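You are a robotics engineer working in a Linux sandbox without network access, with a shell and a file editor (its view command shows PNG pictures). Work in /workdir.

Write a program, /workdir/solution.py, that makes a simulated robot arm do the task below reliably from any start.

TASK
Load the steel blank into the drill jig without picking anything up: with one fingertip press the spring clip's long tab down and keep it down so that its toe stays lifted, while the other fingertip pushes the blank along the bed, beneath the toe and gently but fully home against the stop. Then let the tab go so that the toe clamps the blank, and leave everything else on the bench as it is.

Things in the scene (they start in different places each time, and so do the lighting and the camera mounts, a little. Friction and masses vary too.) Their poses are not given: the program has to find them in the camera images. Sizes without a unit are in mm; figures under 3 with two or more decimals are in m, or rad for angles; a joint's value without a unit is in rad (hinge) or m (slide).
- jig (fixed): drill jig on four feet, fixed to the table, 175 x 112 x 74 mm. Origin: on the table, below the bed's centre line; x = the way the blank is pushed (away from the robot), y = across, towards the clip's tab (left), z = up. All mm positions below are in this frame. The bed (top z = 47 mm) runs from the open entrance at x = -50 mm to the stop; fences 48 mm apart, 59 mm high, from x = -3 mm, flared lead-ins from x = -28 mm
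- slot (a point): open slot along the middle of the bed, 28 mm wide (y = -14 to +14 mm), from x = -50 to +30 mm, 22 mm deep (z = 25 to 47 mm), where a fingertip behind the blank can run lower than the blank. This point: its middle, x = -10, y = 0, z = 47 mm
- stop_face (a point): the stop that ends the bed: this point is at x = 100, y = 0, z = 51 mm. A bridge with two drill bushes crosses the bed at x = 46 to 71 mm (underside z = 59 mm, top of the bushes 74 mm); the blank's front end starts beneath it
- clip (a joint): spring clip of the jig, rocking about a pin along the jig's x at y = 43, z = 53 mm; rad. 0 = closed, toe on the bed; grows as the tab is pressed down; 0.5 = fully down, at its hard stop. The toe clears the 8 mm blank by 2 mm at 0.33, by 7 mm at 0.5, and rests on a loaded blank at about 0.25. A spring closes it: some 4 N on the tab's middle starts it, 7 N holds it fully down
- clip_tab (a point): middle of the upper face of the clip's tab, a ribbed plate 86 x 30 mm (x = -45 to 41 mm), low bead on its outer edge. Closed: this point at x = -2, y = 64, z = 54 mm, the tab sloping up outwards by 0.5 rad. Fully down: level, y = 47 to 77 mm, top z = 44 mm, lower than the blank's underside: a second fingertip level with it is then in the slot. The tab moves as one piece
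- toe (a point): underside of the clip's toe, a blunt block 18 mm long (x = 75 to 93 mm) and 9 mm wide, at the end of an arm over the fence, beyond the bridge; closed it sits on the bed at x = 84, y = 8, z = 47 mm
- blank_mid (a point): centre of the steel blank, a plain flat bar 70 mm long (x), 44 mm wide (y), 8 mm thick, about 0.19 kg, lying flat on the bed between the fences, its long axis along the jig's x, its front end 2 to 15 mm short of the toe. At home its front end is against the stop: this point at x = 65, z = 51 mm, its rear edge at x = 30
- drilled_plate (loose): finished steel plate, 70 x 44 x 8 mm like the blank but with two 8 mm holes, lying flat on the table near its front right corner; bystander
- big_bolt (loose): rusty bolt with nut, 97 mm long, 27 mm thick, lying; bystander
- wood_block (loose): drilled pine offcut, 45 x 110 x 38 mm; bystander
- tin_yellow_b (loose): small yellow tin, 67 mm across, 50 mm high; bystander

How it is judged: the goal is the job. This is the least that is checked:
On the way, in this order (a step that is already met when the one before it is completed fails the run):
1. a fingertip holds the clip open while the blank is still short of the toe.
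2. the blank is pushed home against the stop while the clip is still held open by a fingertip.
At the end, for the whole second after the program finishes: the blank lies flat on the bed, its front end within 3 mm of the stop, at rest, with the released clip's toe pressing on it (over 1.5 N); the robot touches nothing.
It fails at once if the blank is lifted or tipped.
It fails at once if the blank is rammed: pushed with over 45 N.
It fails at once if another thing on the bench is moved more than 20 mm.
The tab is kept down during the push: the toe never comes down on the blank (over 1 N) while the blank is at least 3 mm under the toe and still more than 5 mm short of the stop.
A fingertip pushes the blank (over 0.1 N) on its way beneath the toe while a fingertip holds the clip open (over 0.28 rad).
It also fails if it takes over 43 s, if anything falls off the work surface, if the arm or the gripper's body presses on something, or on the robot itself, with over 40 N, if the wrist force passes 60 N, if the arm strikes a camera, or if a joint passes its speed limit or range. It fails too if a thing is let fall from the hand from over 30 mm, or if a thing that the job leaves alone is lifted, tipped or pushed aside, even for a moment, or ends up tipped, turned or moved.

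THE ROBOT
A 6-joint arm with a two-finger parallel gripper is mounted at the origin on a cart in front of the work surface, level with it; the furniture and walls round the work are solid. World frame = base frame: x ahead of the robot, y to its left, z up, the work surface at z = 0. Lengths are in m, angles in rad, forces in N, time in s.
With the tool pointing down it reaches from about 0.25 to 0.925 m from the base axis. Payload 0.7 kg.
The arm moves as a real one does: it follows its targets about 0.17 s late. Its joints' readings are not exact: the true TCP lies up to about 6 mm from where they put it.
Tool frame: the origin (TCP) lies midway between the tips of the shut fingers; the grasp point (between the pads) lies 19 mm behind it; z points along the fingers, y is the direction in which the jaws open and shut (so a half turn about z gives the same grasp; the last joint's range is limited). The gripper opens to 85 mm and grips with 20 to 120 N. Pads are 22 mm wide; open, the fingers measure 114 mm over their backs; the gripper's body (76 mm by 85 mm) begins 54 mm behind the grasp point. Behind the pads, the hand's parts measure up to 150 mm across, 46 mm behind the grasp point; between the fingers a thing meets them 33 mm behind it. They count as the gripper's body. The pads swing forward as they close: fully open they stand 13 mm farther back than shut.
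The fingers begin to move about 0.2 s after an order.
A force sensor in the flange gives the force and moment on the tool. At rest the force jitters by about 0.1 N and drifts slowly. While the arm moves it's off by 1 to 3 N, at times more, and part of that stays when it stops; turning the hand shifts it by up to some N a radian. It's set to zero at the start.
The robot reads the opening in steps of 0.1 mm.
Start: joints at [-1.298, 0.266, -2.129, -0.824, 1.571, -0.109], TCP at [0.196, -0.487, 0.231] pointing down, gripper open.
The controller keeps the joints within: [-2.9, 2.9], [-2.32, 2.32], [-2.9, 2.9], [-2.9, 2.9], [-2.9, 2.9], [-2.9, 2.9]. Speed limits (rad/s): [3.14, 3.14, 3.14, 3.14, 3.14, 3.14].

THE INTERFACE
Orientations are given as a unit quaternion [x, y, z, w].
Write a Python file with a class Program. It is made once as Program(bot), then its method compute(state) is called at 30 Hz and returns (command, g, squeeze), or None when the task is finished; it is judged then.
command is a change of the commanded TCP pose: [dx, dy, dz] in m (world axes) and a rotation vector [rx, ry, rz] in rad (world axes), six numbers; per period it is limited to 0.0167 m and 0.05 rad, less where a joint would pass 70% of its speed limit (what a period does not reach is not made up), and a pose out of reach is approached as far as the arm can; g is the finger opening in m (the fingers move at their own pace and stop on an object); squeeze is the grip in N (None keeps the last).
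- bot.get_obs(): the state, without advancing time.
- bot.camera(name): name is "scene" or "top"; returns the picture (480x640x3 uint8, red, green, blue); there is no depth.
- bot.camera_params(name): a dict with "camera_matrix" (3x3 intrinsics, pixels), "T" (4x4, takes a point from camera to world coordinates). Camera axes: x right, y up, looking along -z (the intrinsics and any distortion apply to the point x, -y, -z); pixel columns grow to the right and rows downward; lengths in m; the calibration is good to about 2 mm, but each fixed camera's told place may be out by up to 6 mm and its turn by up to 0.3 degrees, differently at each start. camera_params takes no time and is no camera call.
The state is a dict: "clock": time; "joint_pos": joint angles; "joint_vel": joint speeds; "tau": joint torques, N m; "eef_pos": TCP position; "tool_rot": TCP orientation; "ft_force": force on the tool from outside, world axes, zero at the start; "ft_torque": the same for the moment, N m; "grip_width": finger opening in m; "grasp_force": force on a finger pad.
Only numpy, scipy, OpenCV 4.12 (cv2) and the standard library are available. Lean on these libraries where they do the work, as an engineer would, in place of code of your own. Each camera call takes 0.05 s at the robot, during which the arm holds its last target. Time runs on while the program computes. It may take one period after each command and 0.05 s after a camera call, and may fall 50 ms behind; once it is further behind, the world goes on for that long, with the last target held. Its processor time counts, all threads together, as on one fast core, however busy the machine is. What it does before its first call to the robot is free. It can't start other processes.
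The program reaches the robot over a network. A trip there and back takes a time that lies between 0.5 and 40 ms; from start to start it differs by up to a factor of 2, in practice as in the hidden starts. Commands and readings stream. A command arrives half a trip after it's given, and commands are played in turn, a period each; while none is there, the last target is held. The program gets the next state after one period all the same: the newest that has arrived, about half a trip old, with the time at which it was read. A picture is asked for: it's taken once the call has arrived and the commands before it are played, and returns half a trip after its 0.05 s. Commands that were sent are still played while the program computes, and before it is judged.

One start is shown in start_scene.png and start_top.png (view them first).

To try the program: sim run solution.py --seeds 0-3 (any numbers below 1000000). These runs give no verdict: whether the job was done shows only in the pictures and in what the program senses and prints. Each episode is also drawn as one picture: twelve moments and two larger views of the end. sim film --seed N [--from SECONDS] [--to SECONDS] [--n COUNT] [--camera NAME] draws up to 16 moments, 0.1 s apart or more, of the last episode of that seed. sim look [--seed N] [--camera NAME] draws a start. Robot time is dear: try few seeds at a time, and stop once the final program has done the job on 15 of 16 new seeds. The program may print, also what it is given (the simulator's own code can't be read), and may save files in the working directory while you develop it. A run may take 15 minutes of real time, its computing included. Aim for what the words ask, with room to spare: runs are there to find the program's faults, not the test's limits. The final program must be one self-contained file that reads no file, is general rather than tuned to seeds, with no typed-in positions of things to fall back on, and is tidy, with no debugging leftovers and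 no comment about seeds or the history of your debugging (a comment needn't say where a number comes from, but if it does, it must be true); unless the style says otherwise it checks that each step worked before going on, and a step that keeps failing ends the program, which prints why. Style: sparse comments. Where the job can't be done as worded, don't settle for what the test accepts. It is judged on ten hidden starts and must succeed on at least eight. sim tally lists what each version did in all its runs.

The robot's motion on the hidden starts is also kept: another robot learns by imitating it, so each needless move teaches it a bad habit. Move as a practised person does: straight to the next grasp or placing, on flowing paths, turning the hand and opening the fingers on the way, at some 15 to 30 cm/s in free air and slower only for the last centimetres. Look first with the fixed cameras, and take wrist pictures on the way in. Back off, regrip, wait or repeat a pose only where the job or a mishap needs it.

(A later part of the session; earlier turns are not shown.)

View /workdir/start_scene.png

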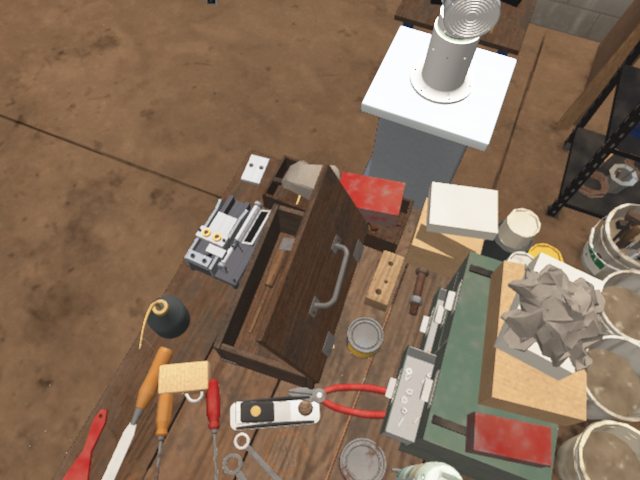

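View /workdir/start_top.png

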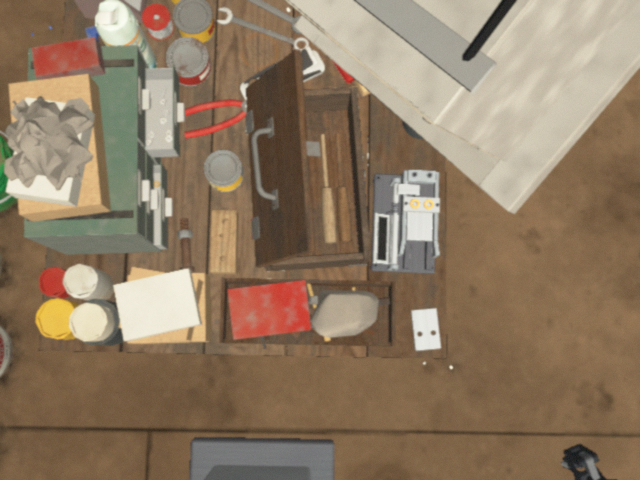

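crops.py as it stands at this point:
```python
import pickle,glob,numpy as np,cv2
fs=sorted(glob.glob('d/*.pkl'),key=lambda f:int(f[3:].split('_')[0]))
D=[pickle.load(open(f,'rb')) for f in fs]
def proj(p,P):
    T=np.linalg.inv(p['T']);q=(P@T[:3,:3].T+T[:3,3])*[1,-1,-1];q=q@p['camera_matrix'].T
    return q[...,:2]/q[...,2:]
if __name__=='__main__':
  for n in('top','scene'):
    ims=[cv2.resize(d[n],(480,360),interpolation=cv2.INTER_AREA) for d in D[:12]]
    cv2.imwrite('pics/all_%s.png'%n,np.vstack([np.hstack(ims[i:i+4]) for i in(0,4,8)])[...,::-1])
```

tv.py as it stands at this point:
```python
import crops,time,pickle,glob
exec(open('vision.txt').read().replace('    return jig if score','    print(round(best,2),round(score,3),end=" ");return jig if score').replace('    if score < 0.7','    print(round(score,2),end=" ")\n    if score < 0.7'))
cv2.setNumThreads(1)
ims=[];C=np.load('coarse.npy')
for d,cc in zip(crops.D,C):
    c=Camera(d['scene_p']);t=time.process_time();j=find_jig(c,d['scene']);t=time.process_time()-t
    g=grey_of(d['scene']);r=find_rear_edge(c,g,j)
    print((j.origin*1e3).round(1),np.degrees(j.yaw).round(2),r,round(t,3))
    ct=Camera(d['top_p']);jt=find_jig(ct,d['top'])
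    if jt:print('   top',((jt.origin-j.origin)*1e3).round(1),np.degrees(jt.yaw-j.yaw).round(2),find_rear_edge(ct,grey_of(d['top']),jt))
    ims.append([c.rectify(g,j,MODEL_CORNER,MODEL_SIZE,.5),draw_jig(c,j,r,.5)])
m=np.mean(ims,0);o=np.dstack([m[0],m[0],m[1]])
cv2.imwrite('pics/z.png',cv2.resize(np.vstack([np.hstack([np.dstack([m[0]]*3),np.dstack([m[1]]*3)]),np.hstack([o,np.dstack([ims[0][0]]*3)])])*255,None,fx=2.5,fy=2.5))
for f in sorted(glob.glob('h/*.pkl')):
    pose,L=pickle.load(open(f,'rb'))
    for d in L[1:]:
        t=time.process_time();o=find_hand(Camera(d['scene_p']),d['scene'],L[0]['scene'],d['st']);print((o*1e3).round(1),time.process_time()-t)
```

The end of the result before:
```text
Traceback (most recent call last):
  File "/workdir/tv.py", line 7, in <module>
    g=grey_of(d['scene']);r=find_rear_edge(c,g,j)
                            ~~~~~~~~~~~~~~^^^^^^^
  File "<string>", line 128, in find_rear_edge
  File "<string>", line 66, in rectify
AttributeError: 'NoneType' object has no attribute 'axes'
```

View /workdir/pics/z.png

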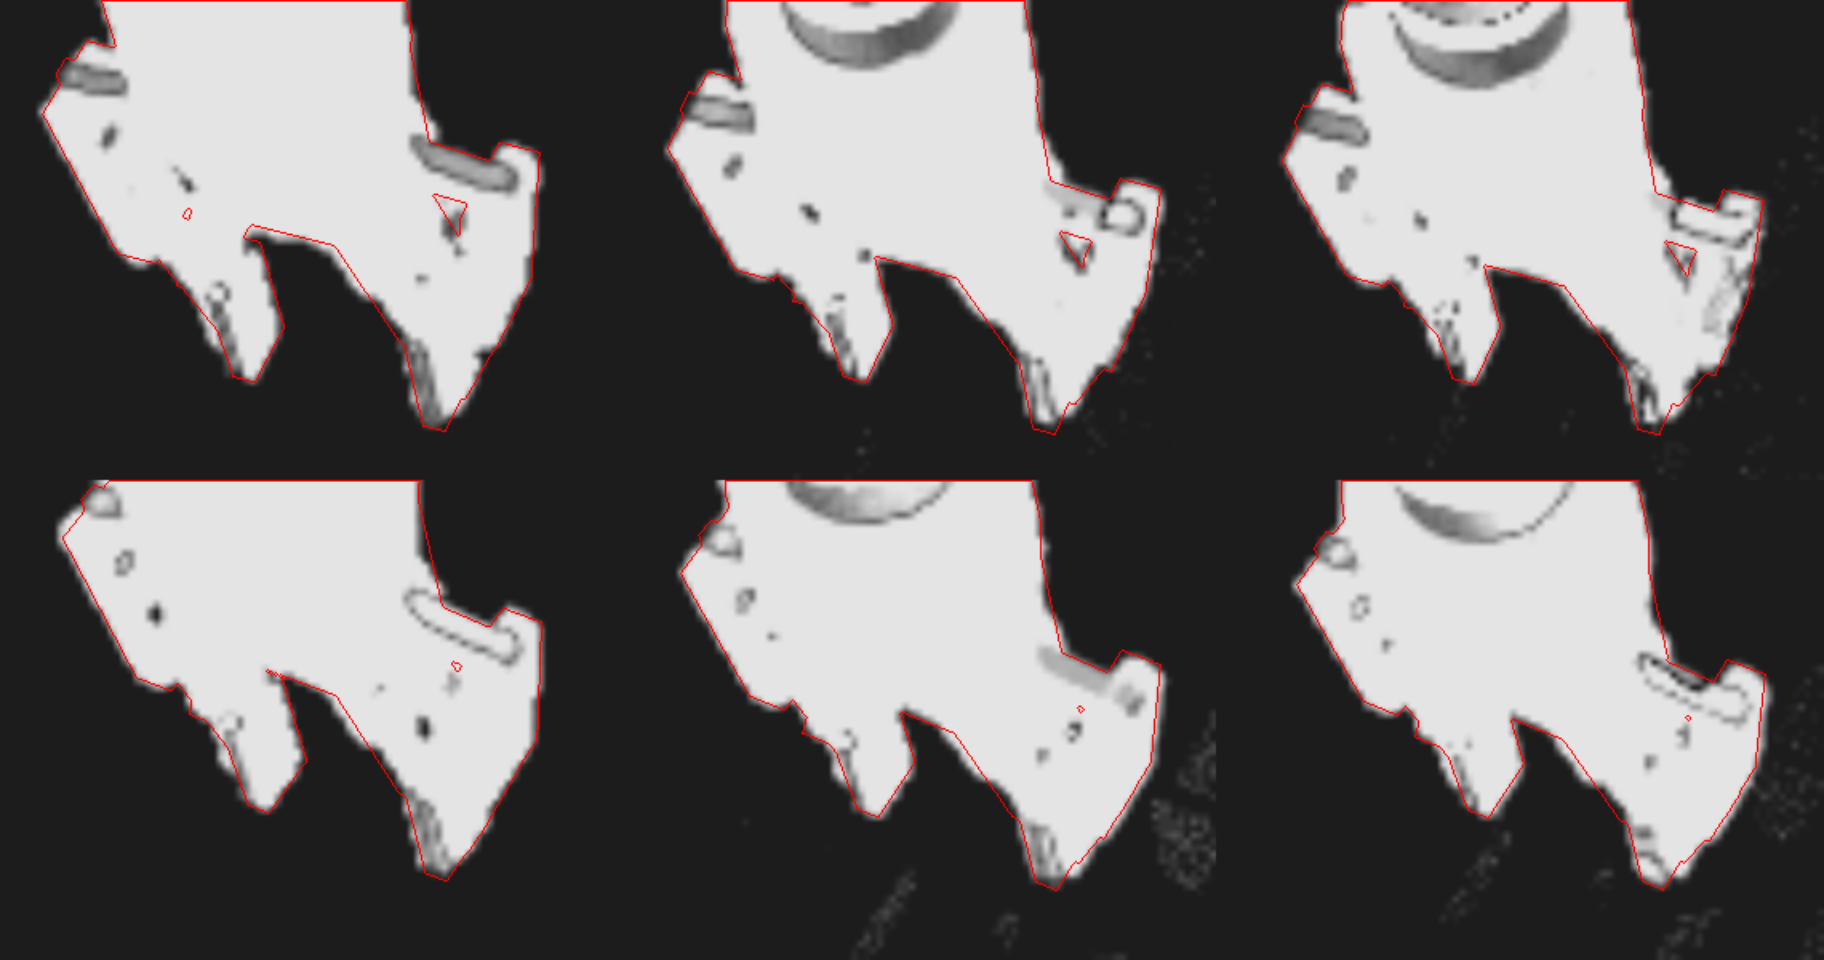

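```bash
cd /workdir; python3 - <<'E'
s=open('vision.txt').read()
a=s.index('    step, corner, size = 3');b=s.index('    for _ in range(2):')
s=s[:a]+'''    step, corner, size = 3, np.array([250, -600, MATCH_Z]), (700, 1100)
    best, jig = -1, Frame((corner + np.r_[size, 0] / 2) * (MM, MM, 0), 0)
    for yaw in np.radians([0, 6, -6, 12, -12, 18, -18]):
        table = Frame(np.zeros(3), yaw)
        view = detail(camera.rectify(grey, table, corner, size, step))
        model = detail(draw_jig(camera, Frame(jig.origin, yaw), -3, step))
        _, score, _, at = cv2.minMaxLoc(cv2.matchTemplate(view, model, cv2.TM_CCOEFF_NORMED))
        if score > best:
            best, jig = score, Frame(table.world(corner + np.r_[at, 0] * step - MODEL_CORNER), yaw)

'''+s[b:]
s=s.replace('def find_rear_edge','''def detail(grey):
    return grey - cv2.GaussianBlur(grey, None, 5)


def find_rear_edge''')
open('vision.txt','w').write(s)
E
cat > dbg.py <<'E'
import crops
exec(open('vision.txt').read().replace('        if score > best','        print(round(score,2),at,end=" ");cv2.imwrite("pics/v.png",view*255+128) if yaw==0 else 0\n        if score > best'))
for d in crops.D[:4]:
    j=find_jig(Camera(d['scene_p']),d['scene']);print(j and j.origin)
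E
python3 dbg.py; python3 tv.py
```

```text
0.55 (95, 91) 0.84 (85, 70) 0.27 (37, 139) 0.52 (72, 51) 0.27 (20, 301) 0.29 (57, 33) 0.26 (7, 312) [ 0.59391255 -0.28474161  0.        ]
0.67 (97, 85) 0.36 (86, 65) 0.73 (106, 107) 0.3 (73, 153) 0.37 (113, 129) 0.26 (128, 218) 0.27 (2, 315) [ 0.59600592 -0.30033606  0.        ]
0.67 (109, 86) 0.4 (98, 64) 0.67 (118, 109) 0.3 (74, 152) 0.36 (125, 132) 0.26 (170, 88) 0.23 (4, 311) [ 0.63300991 -0.29888155  0.        ]
0.72 (78, 85) 0.62 (67, 66) 0.38 (87, 104) 0.35 (54, 49) 0.28 (20, 302) 0.27 (171, 87) 0.25 (8, 313) [ 0.54217764 -0.30242179  0.        ]
0.84 0.922 [ 593.9 -284.7    0. ] 6.04 -4.75 0.036
0.81 0.931    top [-9.   5.5  0. ] 0.23 -6.25
0.73 0.927 [ 596.  -300.3    0. ] -3.58 1.0 0.035
0.75 0.916    top [11.1 -1.2  0. ] 0.19 -0.5
0.67 0.92 [ 633.  -298.9    0. ] -2.77 -2.0 0.039
0.67 0.715    top [-0.7  7.2  0. ] -0.26 -2.0
0.72 0.856 [ 542.2 -302.4    0. ] 2.27 -8.0 0.038
0.79 0.941    top [-1.1 -5.2  0. ] 0.19 -9.75
0.73 0.908 [ 560.7 -292.3    0. ] -2.72 -1.0 0.04
0.79 0.947    top [ 5.1 -7.3  0. ] 0.2 -3.0
0.73 0.926 [ 622.2 -293.4    0. ] -0.64 -9.0 0.036
0.78 0.883    top [-0.4  4.   0. ] -0.11 -9.5
0.75 0.933 [ 598.  -284.6    0. ] -1.42 -5.25 0.035
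0.8 0.913    top [ 3.9 -3.6  0. ] 0.6 -6.75
0.79 0.936 [ 596.2 -298.6    0. ] 0.3 3.25 0.033
0.8 0.867    top [-3.8 -2.2  0. ] 0.34 2.0
0.75 0.936 [ 569.5 -288.9    0. ] 4.18 1.75 0.035
0.82 0.958    top [-1.8 -0.9  0. ] 0.35 0.5
0.8 0.933 [ 628.  -297.6    0. ] 4.39 -0.25 0.037
0.8 0.876    top [ 8.4 -2.3  0. ] 0.16 -1.75
0.71 0.924 [ 639.1 -297.8    0. ] -2.39 -2.75 0.039
0.71 0.801    top [ 0.8 -2.8  0. ] 0.6 -4.25
0.68 0.857 [ 541.1 -299.2    0. ] -3.06 -9.25 0.038
0.77 0.953    top [-3.3  2.3  0. ] -0.1 -8.75
0.95 [ 9.9  3.1 -0. ] 0.0057490019999999475
0.95 [9.2 3.3 0. ] 0.004687231999999986
0.94 [ 8.7  2.9 -0. ] 0.004480661000000108
0.94 [ 9.5  3.3 -0. ] 0.004398502000000137
0.97 [-5.8 -0.2  0. ] 0.00531525300000002
0.96 [-4.6  1.8  0. ] 0.004752540999999777
0.96 [-4.7  1.9 -0. ] 0.004554362000000367
0.97 [-4.7  1.9  0. ] 0.004391682000000063
[ WARN:0@0.293] global loadsave.cpp:1063 imwrite_ Unsupported depth image for selected encoder is fallbacked to CV_8U.
[ WARN:0@1.267] global loadsave.cpp:1063 imwrite_ Unsupported depth image for selected encoder is fallbacked to CV_8U.
```

View /workdir/pics/z.png

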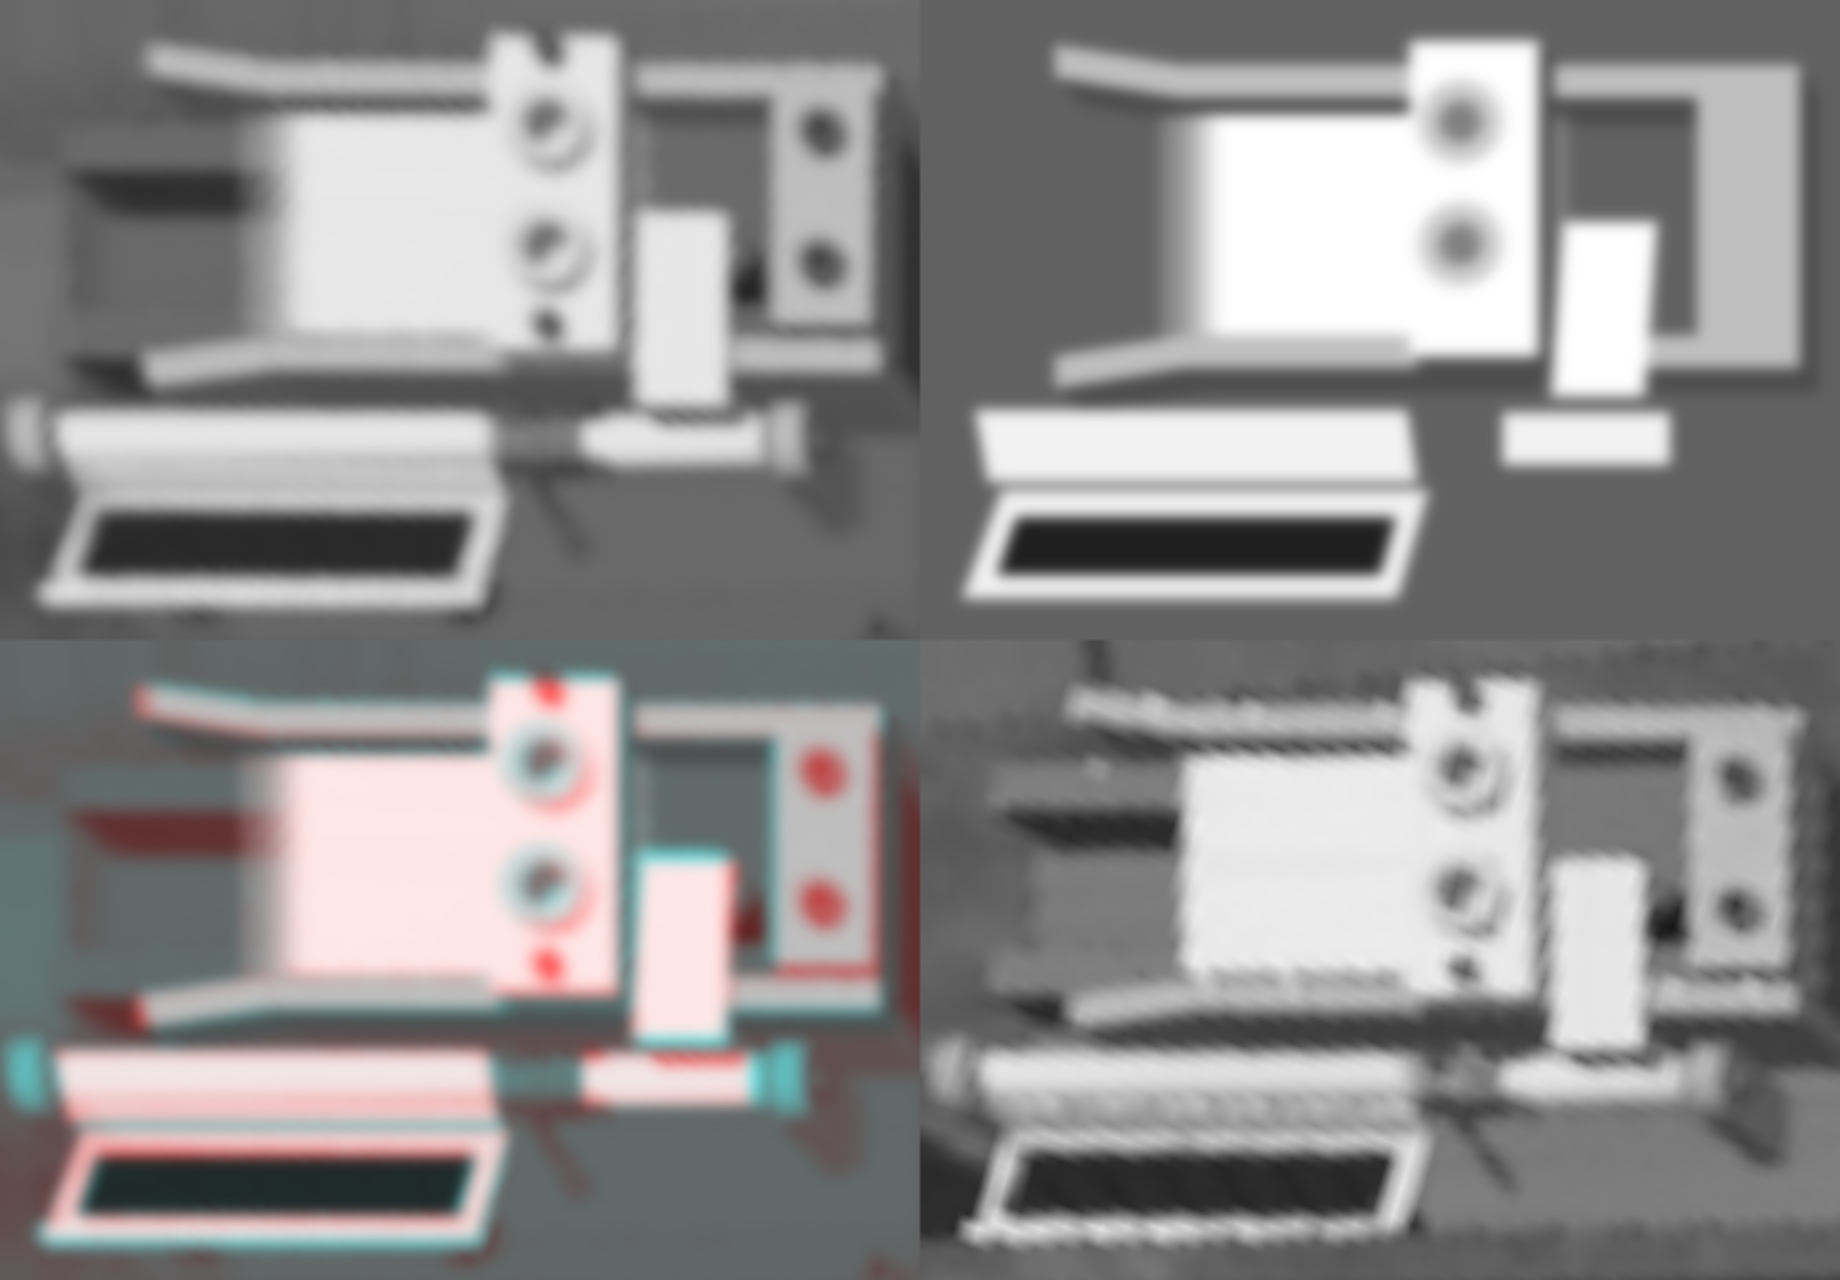

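```bash
cd /workdir; python3 - <<'E'
s=open('vision.txt').read()
s=s.replace("(rectangle(75, 93, 3, 40, 63, 70), 1.0)","(rectangle(75, 93, 3, 41, 68), 1.0)").replace("(-45, 41, 38, 50, 57, 52)","(-45, 41, 38, 51, 57, 47)").replace("46.5, 62)","46.5, 61)").replace("(-45, 41, 50, 77,","(-45, 41, 50, 78,")
s=s.replace("               (rectangle(60, 93, 38, 48, 56), 0.95)]","               (rectangle(60, 93, 38, 48, 56), 0.95)]\n            + [(rectangle(x, x + 6, 37, 49, 57), 0.7) for x in (-53, 95)]")
open('vision.txt','w').write(s)
E
cat > motion.txt <<'E'

class Program:
    def __init__(self, bot):
        self.bot = bot
        self.camera = Camera(bot.camera_params("scene"))
        self.steps = self.run()
        self.forces = deque(maxlen=5)
        self.zero = np.zeros(3)

    def compute(self, state):
        self.state = state
        self.forces.append(state["ft_force"])
        try:
            return next(self.steps), OPENING, SQUEEZE
        except StopIteration:
            return None

    def run(self):
        self.target = np.array(self.state["eef_pos"])
        background = self.bot.camera("scene")
        self.jig = find_jig(self.camera, background)
        rear = find_rear_edge(self.camera, grey_of(background), self.jig)
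        x = rear - PAD_HALF - 8
        yield from self.approach(x)
        image = self.bot.camera("scene")
        off = find_hand(self.camera, image, background, self.bot.get_obs())
        print(self.jig.origin, self.jig.yaw, rear, off)
        self.jig = Frame(self.jig.origin - off, self.jig.yaw)
        yield from self.glide((x, FINGER_MID_Y, 66), 0.6, (0, 0, -40), (0, 0, -20))
        self.zero = np.mean(self.forces, axis=0)
        while self.force()[2] < 2.5 and self.goal()[2] > 42:
            yield self.step((0, 0, -20))
        print('touch', self.tips(), self.goal())
        while self.force()[2] < 14 and self.goal()[2] > 34:
            yield self.step((0, 0, -6))
        print('down', self.tips(), self.goal())
        yield from self.glide(np.r_[self.goal()[:2], self.tips()[2] + 1], 0.3)
        for _ in range(10):
            yield self.step((0, 0, 0))
        while self.goal()[0] < 12:
            yield self.step((30, 0, 0))
        base = np.mean(self.forces, axis=0) - self.zero
        base = base @ self.jig.axes
        while self.force()[0] > base[0] - 8 and self.goal()[0] < 28:
            yield self.step((6, 0, 0))
        print('home', self.tips(), self.goal())
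        yield from self.glide(np.r_[self.tips()[0] - 3, self.goal()[1:]], 0.3)
        yield from self.glide(self.goal() + (0, 0, 60), 1.2)
        for _ in range(8):
            yield self.step((0, 0, 0))
        self.last = self.bot.camera("scene")

    def tips(self):
        """The reported midpoint of the fingertips, in the jig frame."""
        return self.jig.local(self.state["eef_pos"]) + TIP_SETBACK * UP

    def goal(self):
        """The commanded midpoint of the fingertips, in the jig frame."""
        return self.jig.local(self.target) + TIP_SETBACK * UP

    def force(self):
        return (self.state["ft_force"] - self.zero) @ self.jig.axes

    def command(self, tips, turn=(0, 0, 0)):
        target = self.jig.world(tips - TIP_SETBACK * UP)
        change, self.target = target - self.target, target
        return np.r_[change, turn]

    def step(self, velocity):
        return self.command(self.goal() + np.multiply(velocity, DT))

    def glide(self, end, duration, start_velocity=(0, 0, 0), end_velocity=(0, 0, 0)):
        path = BPoly.from_derivatives([0, duration], [[self.goal(), start_velocity], [end, end_velocity]])
        for tips in path(np.linspace(0, duration, round(duration / DT) + 1)[1:]):
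            yield self.command(tips)

    def approach(self, x):
        start, end = self.goal(), np.array([x, FINGER_MID_Y, 90])
        down = Rotation.from_euler("xz", [np.pi, self.jig.yaw])
        turn = (down * Rotation.from_quat(self.state["tool_rot"]).inv()).as_rotvec()
        travel = 1.5 * np.linalg.norm(end - start) / 300
        count = round((travel + 0.25) / DT)
        t = np.arange(count + 1) * DT
        ease = BPoly.from_derivatives([0, 1], [[0, 0], [1, 0]])
        path = start + np.outer(ease(np.minimum(t / travel, 1)), end - start)
        path[:, 2] = BPoly.from_derivatives([0, t[-1]], [[start[2], 0], [end[2], -40]])(t)
        for tips, share in zip(path[1:], np.diff(ease(np.minimum(t / (0.85 * travel), 1)))):
            yield self.command(tips, turn * share)
E
cat > wrap.txt <<'E'

import pickle,time
_P=Program
class Bot:
    def __init__(s,b): s.b=b;s.pics=[]
    def __getattr__(s,n): return getattr(s.b,n)
    def camera(s,n):
        im=s.b.camera(n);s.pics.append((im,s.b.get_obs()));return im
class Program(_P):
    def __init__(s,bot):
        super().__init__(Bot(bot));s.L=[]
    def compute(s,st):
        r=super().compute(st)
        s.L.append((st,s.target.copy()))
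        if r is None:
            n='%05d'%(s.camera.centre[0]*1e5%1e5);print('log',n)
            pickle.dump(dict(L=s.L,pics=s.bot.pics,p=s.bot.camera_params('scene'),top=s.bot.b.camera('top'),tp=s.bot.camera_params('top'),o=s.jig.origin,ax=s.jig.axes,zero=s.zero),open('/workdir/l/%s.pkl'%n,'wb'))
        return r
E
cat > pl.py <<'E'
import sys,pickle,numpy as np
d=pickle.load(open('l/%s.pkl'%sys.argv[1],'rb'));np.set_printoptions(precision=1,suppress=True,linewidth=150,floatmode='fixed')
f=lambda p:(p-d['o'])@d['ax']*1e3+[0,0,4]
for st,t in d['L'][int(sys.argv[2])::int(sys.argv[3])]:
    print('%.2f'%st['clock'],f(t),f(st['eef_pos']),(st['ft_force']-d['zero'])@d['ax'],'%.1f'%(st['grip_width']*1e3))
E
mkdir -p l; cat vision.txt motion.txt wrap.txt > dev.py; sim run dev.py --seeds 1; python3 pl.py $(ls -t l|head -1|cut -c1-5) 66 1; python3 -c "import matplotlib"
```

```text
seed 1: ran (12.05 s)
  peaks (forces smoothed over 0.04 s; joint_speed as a share of its limit): {'wrist_N': 15.57, 'joint_speed': 0.17}
  printed:
    [ 0.59401    -0.28489143  0.        ] 0.10842422810303218 -4.75 [ 7.20969060e-03  2.24793557e-03 -1.11022302e-16]
    touch [-23.51175398  30.5907627   53.27878263] [-23.75        31.          49.33333333]
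    down [-22.45047808  29.23015077  51.6984685 ] [-23.75        31.          47.53333333]
    home [27.19640249 30.47574293 53.38406632] [28.05      31.        52.6984685]
    log 99936
seed 1 drawn, picture: /workdir/pics/film_15_1.png
1 run
2.25 [-17.4  32.0 106.8] [-32.8  25.2 119.6] [ 0.9  0.2 -0.2] 54.0
2.28 [-16.6  32.3 104.8] [-29.5  26.7 117.4] [0.6 0.2 1.1] 54.0
2.32 [-16.3  32.5 102.9] [-26.6  28.0 115.2] [0.5 0.3 0.8] 54.0
2.35 [-16.3  32.5 101.1] [-24.1  29.0 113.0] [-0.1  0.3  0.6] 54.0
2.38 [-16.3  32.5  99.3] [-22.0  29.9 110.9] [0.1 0.3 0.6] 54.0
2.42 [-16.3  32.5  97.6] [-20.5  30.6 108.9] [-0.3 -0.4  0.8] 54.0
2.45 [-16.3  32.5  95.9] [-19.3  31.1 106.9] [-0.4 -0.4  0.6] 54.0
2.48 [-16.3  32.5  94.3] [-18.4  31.5 104.9] [-0.1  0.2 -0.1] 54.0
2.52 [-16.3  32.5  92.8] [-17.9  31.7 103.1] [-0.7  0.1  1.0] 54.0
2.55 [-16.3  32.5  91.4] [-17.5  31.8 101.3] [-0.5  0.2  0.0] 54.0
2.58 [-16.3  32.5  90.0] [-17.2  31.8  99.6] [-0.3  0.5  0.4] 54.0
2.62 [-16.4  32.4  88.6] [-16.9  31.8  98.0] [-0.1  0.1  1.2] 54.0
2.71 [-16.6  32.4  87.2] [-16.3  31.6  94.1] [-0.5 -0.7  0.6] 54.0
2.74 [-16.9  32.3  85.7] [-16.2  31.5  93.1] [-0.8 -0.4  0.7] 54.0
2.77 [-17.3  32.3  84.2] [-16.0  31.4  92.2] [-0.8 -0.0  0.8] 54.0
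2.81 [-17.7  32.2  82.7] [-15.8  31.3  91.4] [-0.6  0.1  0.9] 54.0
2.84 [-18.3  32.1  81.1] [-15.5  31.1  90.5] [-0.4  0.0  0.6] 54.0
2.88 [-18.8  32.0  79.6] [-15.2  30.9  89.6] [-0.6  0.4  0.4] 54.0
2.91 [-19.4  31.8  78.0] [-15.0  30.7  88.7] [-0.8 -0.3  0.5] 54.0
2.94 [-20.0  31.7  76.5] [-14.9  30.6  87.5] [-0.9 -0.4  1.1] 54.0
2.98 [-20.7  31.6  75.0] [-15.1  30.8  86.0] [-1.2 -0.1  0.5] 54.0
3.01 [-21.3  31.5  73.6] [-15.7  31.2  84.3] [-1.0 -0.0  0.5] 54.0
3.04 [-21.8  31.4  72.2] [-16.3  31.6  82.5] [-0.5 -0.6  0.2] 54.0
3.08 [-22.4  31.3  70.9] [-16.9  32.1  80.8] [-0.6 -0.4  0.3] 54.0
3.11 [-22.8  31.2  69.7] [-17.5  32.5  79.0] [-0.2 -0.5  0.1] 54.0
3.14 [-23.2  31.1  68.6] [-18.1  32.9  77.4] [-0.3 -0.1  0.5] 54.0
3.17 [-23.5  31.0  67.6] [-18.6  33.3  75.8] [-0.0 -0.1  0.3] 54.0
3.21 [-23.7  31.0  66.7] [-19.1  33.4  74.3] [ 0.5 -0.2 -0.7] 54.0
3.24 [-23.7  31.0  66.0] [-19.8  33.4  72.9] [-0.3  0.4 -0.1] 54.0
3.27 [-23.7  31.0  65.3] [-20.4  33.2  71.6] [ 0.1  0.1 -0.0] 54.0
3.31 [-23.7  31.0  64.7] [-21.0  32.9  70.4] [-0.5  0.5  0.1] 54.0
3.34 [-23.7  31.0  64.0] [-21.6  32.6  69.3] [-0.9  0.1 -0.0] 54.0
3.38 [-23.7  31.0  63.3] [-22.0  32.3  68.4] [-0.7  0.0  0.2] 54.0
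3.41 [-23.7  31.0  62.7] [-22.4  32.0  67.5] [-0.1 -0.3  0.7] 54.0
3.44 [-23.7  31.0  62.0] [-22.6  31.7  66.7] [-0.3 -0.2  1.0] 54.0
3.48 [-23.7  31.0  61.3] [-22.9  31.5  66.0] [-0.0 -0.1  0.5] 54.0
3.51 [-23.7  31.0  60.7] [-23.0  31.3  65.2] [-0.8  0.2  0.4] 54.0
3.54 [-23.7  31.0  60.0] [-23.2  31.2  64.6] [-0.7  0.1 -0.2] 54.0
3.58 [-23.7  31.0  59.3] [-23.3  31.0  63.9] [-0.1 -0.1  0.1] 54.0
3.61 [-23.7  31.0  58.7] [-23.3  30.9  63.2] [-0.2  0.2 -0.0] 54.0
3.64 [-23.7  31.0  58.0] [-23.4  30.9  62.5] [ 0.3 -0.0 -0.2] 54.0
3.67 [-23.7  31.0  57.3] [-23.5  30.9  61.8] [-0.5 -0.1  0.2] 54.0
3.71 [-23.7  31.0  56.7] [-23.5  30.8  61.2] [-0.2  0.1 -0.0] 54.0
3.74 [-23.7  31.0  56.0] [-23.5  30.8  60.5] [0.1 0.1 0.3] 54.0
3.77 [-23.7  31.0  55.3] [-23.6  30.7  59.8] [-0.2  0.3  0.3] 54.0
3.81 [-23.7  31.0  54.7] [-23.6  30.7  59.1] [-0.5  0.1  0.1] 54.0
3.84 [-23.7  31.0  54.0] [-23.6  30.7  58.4] [-0.5  0.2  0.2] 54.0
3.88 [-23.7  31.0  53.3] [-23.6  30.7  57.8] [-0.5  0.5  0.0] 54.0
3.91 [-23.7  31.0  52.7] [-23.6  30.7  57.1] [-1.0  0.1  0.6] 54.0
3.94 [-23.7  31.0  52.0] [-23.6  30.7  56.4] [-0.6 -0.1 -0.2] 54.0
3.98 [-23.7  31.0  51.3] [-23.7  30.7  55.7] [-0.8  0.2  0.1] 54.0
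4.01 [-23.7  31.0  50.7] [-23.7  30.7  55.1] [-0.7  0.4  0.1] 54.0
4.04 [-23.7  31.0  50.0] [-23.7  30.7  54.4] [-0.6  0.4  0.5] 54.0
4.08 [-23.7  31.0  49.3] [-23.6  30.7  53.7] [-0.9  0.6  2.1] 54.0
4.11 [-23.7  31.0  49.1] [-23.5  30.6  53.3] [-1.0  0.5  3.5] 54.0
4.14 [-23.7  31.0  48.9] [-23.4  30.5  52.8] [-1.3  0.6  4.1] 54.0
4.17 [-23.7  31.0  48.7] [-23.3  30.4  52.4] [-3.0 -0.5  9.3] 54.0
4.21 [-23.7  31.0  48.5] [-23.0  30.2  52.3] [-3.9 -1.0 10.9] 54.0
4.24 [-23.7  31.0  48.3] [-22.9  30.0  52.2] [-1.0 -2.0  9.3] 54.0
4.28 [-23.7  31.0  48.1] [-22.8  29.8  52.0] [-1.5 -1.6 10.9] 54.0
4.31 [-23.7  31.0  47.9] [-22.7  29.6  51.9] [-2.3 -1.3 12.8] 54.0
4.34 [-23.7  31.0  47.7] [-22.6  29.5  51.9] [-2.2 -1.1 13.0] 54.0
4.38 [-23.7  31.0  47.5] [-22.5  29.3  51.8] [-1.1 -2.8 12.6] 54.0
4.41 [-23.7  31.0  47.7] [-22.5  29.2  51.7] [-2.3 -2.0 14.8] 54.0
4.44 [-23.7  31.0  48.2] [-22.4  29.2  51.6] [-2.8 -1.9 15.6] 54.0
4.47 [-23.7  31.0  48.9] [-22.3  29.1  51.6] [-3.2 -1.6 16.2] 54.0
4.51 [-23.7  31.0  49.7] [-22.3  29.1  51.5] [-2.7 -1.8 15.6] 54.0
4.54 [-23.7  31.0  50.5] [-22.3  29.1  51.5] [-2.3 -2.1 14.4] 54.0
4.58 [-23.7  31.0  51.4] [-22.3  29.0  51.5] [-1.5 -2.3 14.3] 54.0
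4.61 [-23.7  31.0  52.0] [-22.3  29.0  51.5] [-1.8 -2.2 14.1] 54.0
4.64 [-23.7  31.0  52.5] [-22.3  29.0  51.5] [-1.8 -2.3 14.4] 54.0
4.67 [-23.7  31.0  52.7] [-22.3  29.0  51.5] [-1.9 -2.5 14.1] 54.0
4.71 [-23.7  31.0  52.7] [-22.3  29.0  51.5] [-1.2 -3.1 14.6] 54.0
4.74 [-23.7  31.0  52.7] [-22.4  29.1  51.5] [ 1.5 -4.0 13.6] 54.0
4.78 [-23.7  31.0  52.7] [-22.5  29.1  51.6] [ 3.3 -4.8 10.9] 54.0
4.81 [-23.7  31.0  52.7] [-22.6  29.2  51.6] [ 1.9 -4.8 11.0] 54.0
4.84 [-23.7  31.0  52.7] [-22.7  29.2  51.6] [ 1.7 -5.4 10.4] 54.0
4.88 [-23.7  31.0  52.7] [-22.7  29.3  51.7] [ 3.8 -6.6  8.3] 54.0
4.91 [-23.7  31.0  52.7] [-22.8  29.3  51.7] [ 1.1 -5.1 10.4] 54.0
4.94 [-23.7  31.0  52.7] [-22.8  29.3  51.7] [ 2.2 -5.3  9.6] 54.0
4.97 [-23.7  31.0  52.7] [-22.8  29.3  51.7] [ 1.3 -5.5  9.9] 54.0
5.01 [-23.7  31.0  52.7] [-22.9  29.4  51.8] [ 1.4 -5.3  9.5] 54.0
5.04 [-22.7  31.0  52.7] [-22.9  29.4  51.8] [ 1.6 -5.4  9.7] 54.0
5.08 [-21.7  31.0  52.7] [-22.9  29.4  51.8] [ 1.7 -5.5  9.5] 54.0
5.11 [-20.7  31.0  52.7] [-22.9  29.4  51.8] [ 2.1 -5.9  9.9] 54.0
5.14 [-19.7  31.0  52.7] [-22.9  29.4  51.8] [ 2.7 -6.4 10.4] 54.0
5.17 [-18.7  31.0  52.7] [-22.9  29.4  51.7] [ 1.3 -5.8 11.6] 54.0
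5.21 [-17.7  31.0  52.7] [-22.9  29.3  51.7] [ 1.4 -6.0  9.4] 54.0
5.24 [-16.7  31.0  52.7] [-22.8  29.3  51.6] [-1.4 -4.3  9.9] 54.0
5.28 [-15.7  31.0  52.7] [-22.8  29.3  51.5] [-1.3 -4.0  9.1] 54.0
5.31 [-14.7  31.0  52.7] [-22.7  29.2  51.4] [-4.1 -2.4  8.6] 54.0
5.34 [-13.7  31.0  52.7] [-22.6  29.1  51.3] [-4.0 -1.9  6.7] 54.0
5.38 [-12.7  31.0  52.7] [-22.3  29.0  51.3] [-2.9 -0.2  3.3] 54.0
5.41 [-11.7  31.0  52.7] [-21.9  28.7  51.5] [-2.9 -0.4  3.2] 54.0
5.44 [-10.7  31.0  52.7] [-21.0  28.4  51.8] [-2.9 -0.9  3.7] 54.0
5.47 [-9.7 31.0 52.7] [-19.8  28.1  52.2] [-3.4 -1.4  3.3] 54.0
5.51 [-8.7 31.0 52.7] [-18.4  28.1  52.4] [-1.3 -0.8  1.0] 54.0
5.54 [-7.7 31.0 52.7] [-17.0  28.3  52.5] [-3.1 -1.1  2.1] 54.0
5.58 [-6.7 31.0 52.7] [-15.7  28.6  52.5] [-3.8 -1.7  2.5] 54.0
5.61 [-5.7 31.0 52.7] [-14.4  28.7  52.6] [-4.3 -1.5  2.4] 54.0
5.64 [-4.7 31.0 52.7] [-13.0  28.9  52.7] [-3.6 -1.8  2.1] 54.0
5.67 [-3.7 31.0 52.7] [-11.6  29.1  52.8] [-3.9 -1.7  2.4] 54.0
5.71 [-2.7 31.0 52.7] [-10.2  29.3  52.9] [-4.6 -2.2  2.0] 54.0
5.74 [-1.7 31.0 52.7] [-8.9 29.5 53.0] [-4.7 -1.7  2.9] 54.0
5.78 [-0.7 31.0 52.7] [-7.7 29.7 53.1] [-4.9 -1.9  3.1] 54.0
5.81 [ 0.3 31.0 52.7] [-6.4 29.8 53.2] [-4.5 -2.1  3.9] 54.0
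5.84 [ 1.3 31.0 52.7] [-5.0 29.9 53.3] [-2.6 -1.5  2.9] 54.0
5.88 [ 2.3 31.0 52.7] [-3.8 30.1 53.4] [-3.1 -1.8  2.6] 54.0
5.91 [ 3.3 31.0 52.7] [-2.6 30.3 53.4] [-4.0 -1.5  3.0] 54.0
5.94 [ 4.3 31.0 52.7] [-1.6 30.4 53.4] [-3.8 -1.8  3.3] 54.0
5.97 [ 5.3 31.0 52.7] [-0.5 30.5 53.4] [-4.5 -1.9  3.4] 54.0
6.01 [ 6.3 31.0 52.7] [ 0.5 30.5 53.4] [-4.2 -1.8  4.0] 54.0
6.04 [ 7.3 31.0 52.7] [ 1.5 30.5 53.4] [-4.0 -2.2  4.3] 54.0
6.08 [ 8.3 31.0 52.7] [ 2.5 30.6 53.4] [-3.9 -2.2  4.8] 54.0
6.11 [ 9.3 31.0 52.7] [ 3.5 30.6 53.4] [-4.3 -1.2  4.4] 54.0
6.14 [10.3 31.0 52.7] [ 4.6 30.6 53.4] [-4.3 -1.4  4.6] 54.0
6.17 [11.3 31.0 52.7] [ 5.6 30.6 53.4] [-4.8 -1.7  4.7] 54.0
6.21 [12.3 31.0 52.7] [ 6.6 30.6 53.4] [-4.8 -1.4  5.1] 54.0
6.24 [12.5 31.0 52.7] [ 7.6 30.6 53.4] [-4.9 -1.3  5.3] 54.0
6.28 [12.7 31.0 52.7] [ 8.5 30.6 53.4] [-5.0 -1.5  5.5] 54.0
6.31 [12.9 31.0 52.7] [ 9.5 30.6 53.4] [-4.7 -1.7  5.1] 54.0
6.34 [13.1 31.0 52.7] [10.4 30.6 53.4] [-5.3 -1.4  4.9] 54.0
6.38 [13.3 31.0 52.7] [11.1 30.6 53.4] [-5.4 -1.3  5.4] 54.0
6.41 [13.5 31.0 52.7] [11.6 30.6 53.4] [-5.2 -1.6  5.9] 54.0
6.44 [13.7 31.0 52.7] [12.1 30.6 53.4] [-4.9 -1.5  5.4] 54.0
6.47 [13.9 31.0 52.7] [12.5 30.6 53.4] [-4.7 -1.7  5.4] 54.0
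6.51 [14.1 31.0 52.7] [12.8 30.6 53.4] [-4.7 -1.9  5.5] 54.0
6.54 [14.3 31.0 52.7] [13.1 30.6 53.4] [-5.1 -1.5  5.4] 54.0
6.58 [14.5 31.0 52.7] [13.3 30.6 53.4] [-5.2 -1.4  5.7] 54.0
6.61 [14.7 31.0 52.7] [13.6 30.6 53.4] [-4.9 -1.5  5.2] 54.0
6.64 [14.9 31.0 52.7] [13.8 30.6 53.4] [-5.0 -1.6  5.7] 54.0
6.67 [15.1 31.0 52.7] [14.0 30.6 53.4] [-5.0 -1.9  5.3] 54.0
6.71 [15.3 31.0 52.7] [14.2 30.5 53.4] [-5.5 -1.9  5.8] 54.0
6.74 [15.5 31.0 52.7] [14.4 30.5 53.4] [-4.9 -1.7  5.8] 54.0
6.78 [15.7 31.0 52.7] [14.6 30.5 53.4] [-5.1 -1.7  5.4] 54.0
6.81 [15.9 31.0 52.7] [14.8 30.5 53.4] [-4.8 -1.3  5.2] 54.0
6.84 [16.1 31.0 52.7] [15.0 30.5 53.4] [-5.1 -1.6  5.1] 54.0
6.88 [16.3 31.0 52.7] [15.2 30.5 53.4] [-4.9 -1.4  5.5] 54.0
6.91 [16.5 31.0 52.7] [15.4 30.5 53.4] [-5.0 -1.8  5.3] 54.0
6.94 [16.7 31.0 52.7] [15.6 30.5 53.4] [-4.8 -1.3  5.5] 54.0
6.97 [16.9 31.0 52.7] [15.8 30.5 53.4] [-5.1 -1.6  5.5] 54.0
7.01 [17.1 31.0 52.7] [16.0 30.5 53.4] [-4.9 -1.9  5.5] 54.0
7.04 [17.3 31.0 52.7] [16.2 30.5 53.4] [-4.6 -1.6  5.3] 54.0
7.08 [17.5 31.0 52.7] [16.4 30.5 53.4] [-4.9 -1.6  5.9] 54.0
7.11 [17.7 31.0 52.7] [16.6 30.5 53.4] [-4.7 -1.4  5.5] 54.0
7.14 [17.9 31.0 52.7] [16.8 30.5 53.4] [-4.9 -1.7  5.6] 54.0
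7.17 [18.1 31.0 52.7] [17.0 30.5 53.4] [-4.9 -1.7  5.2] 54.0
7.21 [18.3 31.0 52.7] [17.2 30.5 53.4] [-5.1 -2.0  5.4] 54.0
7.24 [18.5 31.0 52.7] [17.4 30.5 53.4] [-4.9 -2.1  5.0] 54.0
7.28 [18.7 31.0 52.7] [17.6 30.5 53.4] [-4.9 -2.1  5.3] 54.0
7.31 [18.9 31.0 52.7] [17.8 30.5 53.4] [-5.1 -1.9  5.6] 54.0
7.34 [19.1 31.0 52.7] [18.0 30.5 53.4] [-5.1 -1.6  5.5] 54.0
7.38 [19.3 31.0 52.7] [18.2 30.5 53.4] [-5.3 -1.9  5.3] 54.0
7.41 [19.5 31.0 52.7] [18.4 30.5 53.4] [-5.0 -2.1  5.7] 54.0
7.44 [19.7 31.0 52.7] [18.6 30.5 53.4] [-5.4 -2.1  5.6] 54.0
7.47 [19.9 31.0 52.7] [18.8 30.5 53.4] [-5.0 -1.8  5.9] 54.0
7.51 [20.1 31.0 52.7] [19.0 30.5 53.4] [-5.5 -2.2  5.6] 54.0
7.54 [20.3 31.0 52.7] [19.2 30.5 53.4] [-5.2 -1.9  5.5] 54.0
7.58 [20.5 31.0 52.7] [19.4 30.5 53.4] [-5.2 -2.1  5.3] 54.0
7.61 [20.7 31.0 52.7] [19.6 30.5 53.4] [-5.1 -1.6  5.4] 54.0
7.64 [20.9 31.0 52.7] [19.8 30.5 53.4] [-5.4 -2.2  5.3] 54.0
7.67 [21.1 31.0 52.7] [20.0 30.5 53.4] [-4.8 -2.0  5.4] 54.0
7.71 [21.3 31.0 52.7] [20.2 30.5 53.4] [-5.0 -1.9  5.4] 54.0
7.74 [21.5 31.0 52.7] [20.4 30.5 53.4] [-4.8 -2.0  5.9] 54.0
7.78 [21.7 31.0 52.7] [20.6 30.5 53.4] [-5.0 -2.1  5.5] 54.0
7.81 [21.9 31.0 52.7] [20.8 30.5 53.4] [-4.7 -1.7  5.6] 54.0
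7.84 [22.1 31.0 52.7] [21.0 30.5 53.4] [-5.2 -1.7  5.5] 54.0
7.88 [22.3 31.0 52.7] [21.2 30.5 53.4] [-4.6 -1.8  5.3] 54.0
7.91 [22.5 31.0 52.7] [21.4 30.5 53.4] [-4.9 -2.2  5.4] 54.0
7.94 [22.7 31.0 52.7] [21.6 30.5 53.4] [-4.6 -2.1  5.6] 54.0
7.97 [22.9 31.0 52.7] [21.8 30.5 53.4] [-4.8 -2.1  5.4] 54.0
8.01 [23.1 31.0 52.7] [22.0 30.5 53.4] [-4.9 -1.9  5.6] 54.0
8.04 [23.3 31.0 52.7] [22.2 30.5 53.4] [-5.1 -2.3  5.4] 54.0
8.07 [23.5 31.0 52.7] [22.4 30.5 53.4] [-4.9 -1.9  5.6] 54.0
8.11 [23.7 31.0 52.7] [22.6 30.5 53.4] [-4.9 -2.1  5.5] 54.0
8.14 [23.9 31.0 52.7] [22.8 30.5 53.4] [-4.7 -2.1  5.5] 54.0
8.18 [24.1 31.0 52.7] [23.0 30.5 53.4] [-4.9 -1.8  5.7] 54.0
8.21 [24.3 31.0 52.7] [23.2 30.5 53.4] [-4.9 -1.9  5.0] 54.0
8.24 [24.5 31.0 52.7] [23.4 30.5 53.4] [-5.1 -1.9  5.4] 54.0
8.28 [24.7 31.0 52.7] [23.6 30.5 53.4] [-5.2 -2.0  5.2] 54.0
8.31 [24.9 31.0 52.7] [23.8 30.5 53.4] [-5.0 -1.7  5.7] 54.0
8.34 [25.1 31.0 52.7] [24.0 30.5 53.4] [-4.7 -2.5  5.3] 54.0
8.38 [25.3 31.0 52.7] [24.2 30.5 53.4] [-5.1 -2.0  5.8] 54.0
8.41 [25.5 31.0 52.7] [24.4 30.5 53.4] [-4.9 -2.1  5.3] 54.0
8.44 [25.7 31.0 52.7] [24.6 30.5 53.4] [-5.1 -1.8  5.3] 54.0
8.47 [25.9 31.0 52.7] [24.8 30.5 53.4] [-4.9 -2.2  5.0] 54.0
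8.51 [26.1 31.0 52.7] [25.0 30.5 53.4] [-4.9 -2.2  5.6] 54.0
8.54 [26.3 31.0 52.7] [25.2 30.5 53.4] [-5.2 -2.0  5.0] 54.0
8.57 [26.5 31.0 52.7] [25.4 30.5 53.4] [-4.9 -2.1  5.3] 54.0
8.61 [26.7 31.0 52.7] [25.6 30.5 53.4] [-5.1 -2.0  5.2] 54.0
8.64 [26.9 31.0 52.7] [25.8 30.5 53.4] [-5.1 -2.0  5.5] 54.0
8.68 [27.1 31.0 52.7] [26.0 30.5 53.4] [-5.3 -2.2  5.1] 54.0
8.71 [27.3 31.0 52.7] [26.2 30.5 53.4] [-5.0 -2.2  5.3] 54.0
8.74 [27.5 31.0 52.7] [26.4 30.5 53.4] [-5.1 -2.4  5.2] 54.0
8.78 [27.7 31.0 52.7] [26.6 30.5 53.4] [-4.9 -2.0  5.1] 54.0
8.81 [27.9 31.0 52.7] [26.8 30.5 53.4] [-4.9 -2.1  5.3] 54.0
8.84 [28.1 31.0 52.7] [27.0 30.5 53.4] [-4.8 -2.2  5.6] 54.0
8.88 [27.9 31.0 52.7] [27.2 30.5 53.4] [-5.3 -2.3  5.4] 54.0
8.91 [27.6 31.0 52.7] [27.4 30.5 53.4] [-5.2 -2.2  5.1] 54.0
8.94 [27.1 31.0 52.7] [27.6 30.5 53.4] [-5.4 -2.2  5.4] 54.0
8.97 [26.4 31.0 52.7] [27.7 30.5 53.4] [-5.5 -2.2  5.1] 54.0
9.01 [25.8 31.0 52.7] [27.8 30.5 53.4] [-5.2 -2.2  5.4] 54.0
9.04 [25.2 31.0 52.7] [27.8 30.5 53.4] [-5.2 -2.2  5.3] 54.0
9.07 [24.7 31.0 52.7] [27.8 30.5 53.4] [-5.2 -2.3  5.3] 54.0
9.11 [24.3 31.0 52.7] [27.8 30.5 53.4] [-5.0 -2.4  5.3] 54.0
9.14 [24.2 31.0 52.7] [27.8 30.5 53.4] [-4.9 -2.0  5.4] 54.0
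9.18 [24.2 31.0 52.8] [27.8 30.5 53.4] [-4.9 -2.3  5.3] 54.0
9.21 [24.2 31.0 53.2] [27.8 30.5 53.4] [-5.3 -2.2  5.3] 54.0
9.24 [24.2 31.0 53.9] [27.8 30.5 53.4] [-5.3 -2.0  5.2] 54.0
9.28 [24.2 31.0 54.8] [27.7 30.5 53.4] [-4.1 -2.7  5.3] 54.0
9.31 [24.2 31.0 55.8] [27.7 30.5 53.4] [-3.4 -3.1  5.0] 54.0
9.34 [24.2 31.0 57.1] [27.7 30.5 53.4] [-2.7 -3.8  5.1] 54.0
9.38 [24.2 31.0 58.6] [27.7 30.5 53.4] [-1.1 -5.2  5.6] 54.0
9.41 [24.2 31.0 60.3] [27.6 30.6 53.4] [-0.2 -4.6  4.1] 54.0
9.44 [24.2 31.0 62.1] [27.5 30.7 53.7] [-0.1 -3.7  1.9] 54.0
9.47 [24.2 31.0 64.0] [27.1 31.0 54.0] [-0.0 -1.3  0.9] 54.0
9.51 [24.2 31.0 66.1] [26.3 31.6 54.4] [-0.6 -0.4 -0.2] 54.0
9.54 [24.2 31.0 68.3] [25.5 32.1 55.2] [-0.5  0.2 -0.4] 54.0
9.57 [24.2 31.0 70.5] [25.0 32.5 56.6] [-0.3  0.6  0.3] 54.0
9.61 [24.2 31.0 72.9] [24.9 32.5 58.5] [-0.8  0.3 -0.2] 54.0
9.64 [24.2 31.0 75.3] [24.9 32.5 60.7] [-0.7 -0.4 -0.5] 54.0
9.68 [24.2 31.0 77.7] [25.0 32.5 63.2] [ 0.2 -0.2 -0.5] 54.0
9.71 [24.2 31.0 80.2] [25.0 32.5 65.6] [-0.1  0.2  0.4] 54.0
9.74 [24.2 31.0 82.7] [25.0 32.5 68.1] [-0.0 -0.3  0.6] 54.0
9.78 [24.2 31.0 85.2] [24.9 32.5 70.6] [-0.8 -0.4  0.5] 54.0
9.81 [24.2 31.0 87.7] [24.8 32.6 73.1] [-0.1 -0.8  0.7] 54.0
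9.84 [24.2 31.0 90.1] [24.6 32.7 75.6] [-0.3 -0.5  0.5] 54.0
9.88 [24.2 31.0 92.5] [24.5 32.8 78.0] [-0.2 -0.3  0.3] 54.0
9.91 [24.2 31.0 94.9] [24.2 33.0 80.4] [-0.6 -0.2 -0.3] 54.0
9.94 [24.2 31.0 97.1] [24.0 33.1 82.7] [-0.5 -0.2 -0.6] 54.0
9.97 [24.2 31.0 99.3] [23.8 33.3 85.0] [-0.6  0.0 -0.6] 54.0
10.01 [ 24.2  31.0 101.4] [23.5 33.5 87.3] [-0.1 -0.1 -0.1] 54.0
10.04 [ 24.2  31.0 103.3] [23.3 33.6 89.5] [ 0.4 -0.4 -0.0] 54.0
10.07 [ 24.2  31.0 105.1] [23.2 33.5 91.9] [ 0.2 -0.2 -0.1] 54.0
10.11 [ 24.2  31.0 106.8] [23.3 33.1 94.3] [-0.4 -0.0  0.6] 54.0
10.14 [ 24.2  31.0 108.3] [23.5 32.7 96.8] [ 0.2 -0.9  0.5] 54.0
10.18 [ 24.2  31.0 109.5] [23.7 32.3 99.1] [-0.2  0.3  0.6] 54.0
10.21 [ 24.2  31.0 110.6] [ 23.8  32.0 101.3] [-0.2 -0.4  0.7] 54.0
10.24 [ 24.2  31.0 111.5] [ 23.9  31.7 103.3] [-0.3 -0.2  0.7] 54.0
10.28 [ 24.2  31.0 112.2] [ 24.0  31.5 105.2] [-0.3 -0.9  0.2] 54.0
10.31 [ 24.2  31.0 112.6] [ 24.0  31.3 106.8] [ 0.2 -0.6  0.0] 54.0
10.34 [ 24.2  31.0 112.7] [ 24.1  31.2 108.3] [ 0.1 -0.6  0.1] 54.0
10.38 [ 24.2  31.0 112.7] [ 24.1  31.1 109.5] [-0.1 -0.2  0.1] 54.0
10.41 [ 24.2  31.0 112.7] [ 24.1  31.0 110.6] [-0.3 -0.2  0.1] 54.0
10.44 [ 24.2  31.0 112.7] [ 24.2  30.9 111.4] [-0.3 -0.2  0.8] 54.0
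10.47 [ 24.2  31.0 112.7] [ 24.2  30.9 112.0] [-0.1 -0.2 -0.0] 54.0
10.51 [ 24.2  31.0 112.7] [ 24.2  30.8 112.3] [ 0.1 -0.2  0.1] 54.0
10.54 [ 24.2  31.0 112.7] [ 24.2  30.8 112.6] [-0.4 -0.1 -0.1] 54.0
10.57 [ 24.2  31.0 112.7] [ 24.1  30.8 112.7] [-0.4  0.0 -0.1] 54.0
10.61 [ 24.2  31.0 112.7] [ 24.1  30.8 112.8] [-0.2  0.2 -0.1] 54.0
10.64 [ 24.2  31.0 112.7] [ 24.1  30.8 112.8] [-0.2 -0.2 -0.1] 54.0
Traceback (most recent call last):
  File "<string>", line 1, in <module>
    import matplotlib
ModuleNotFoundError: No module named 'matplotlib'
```

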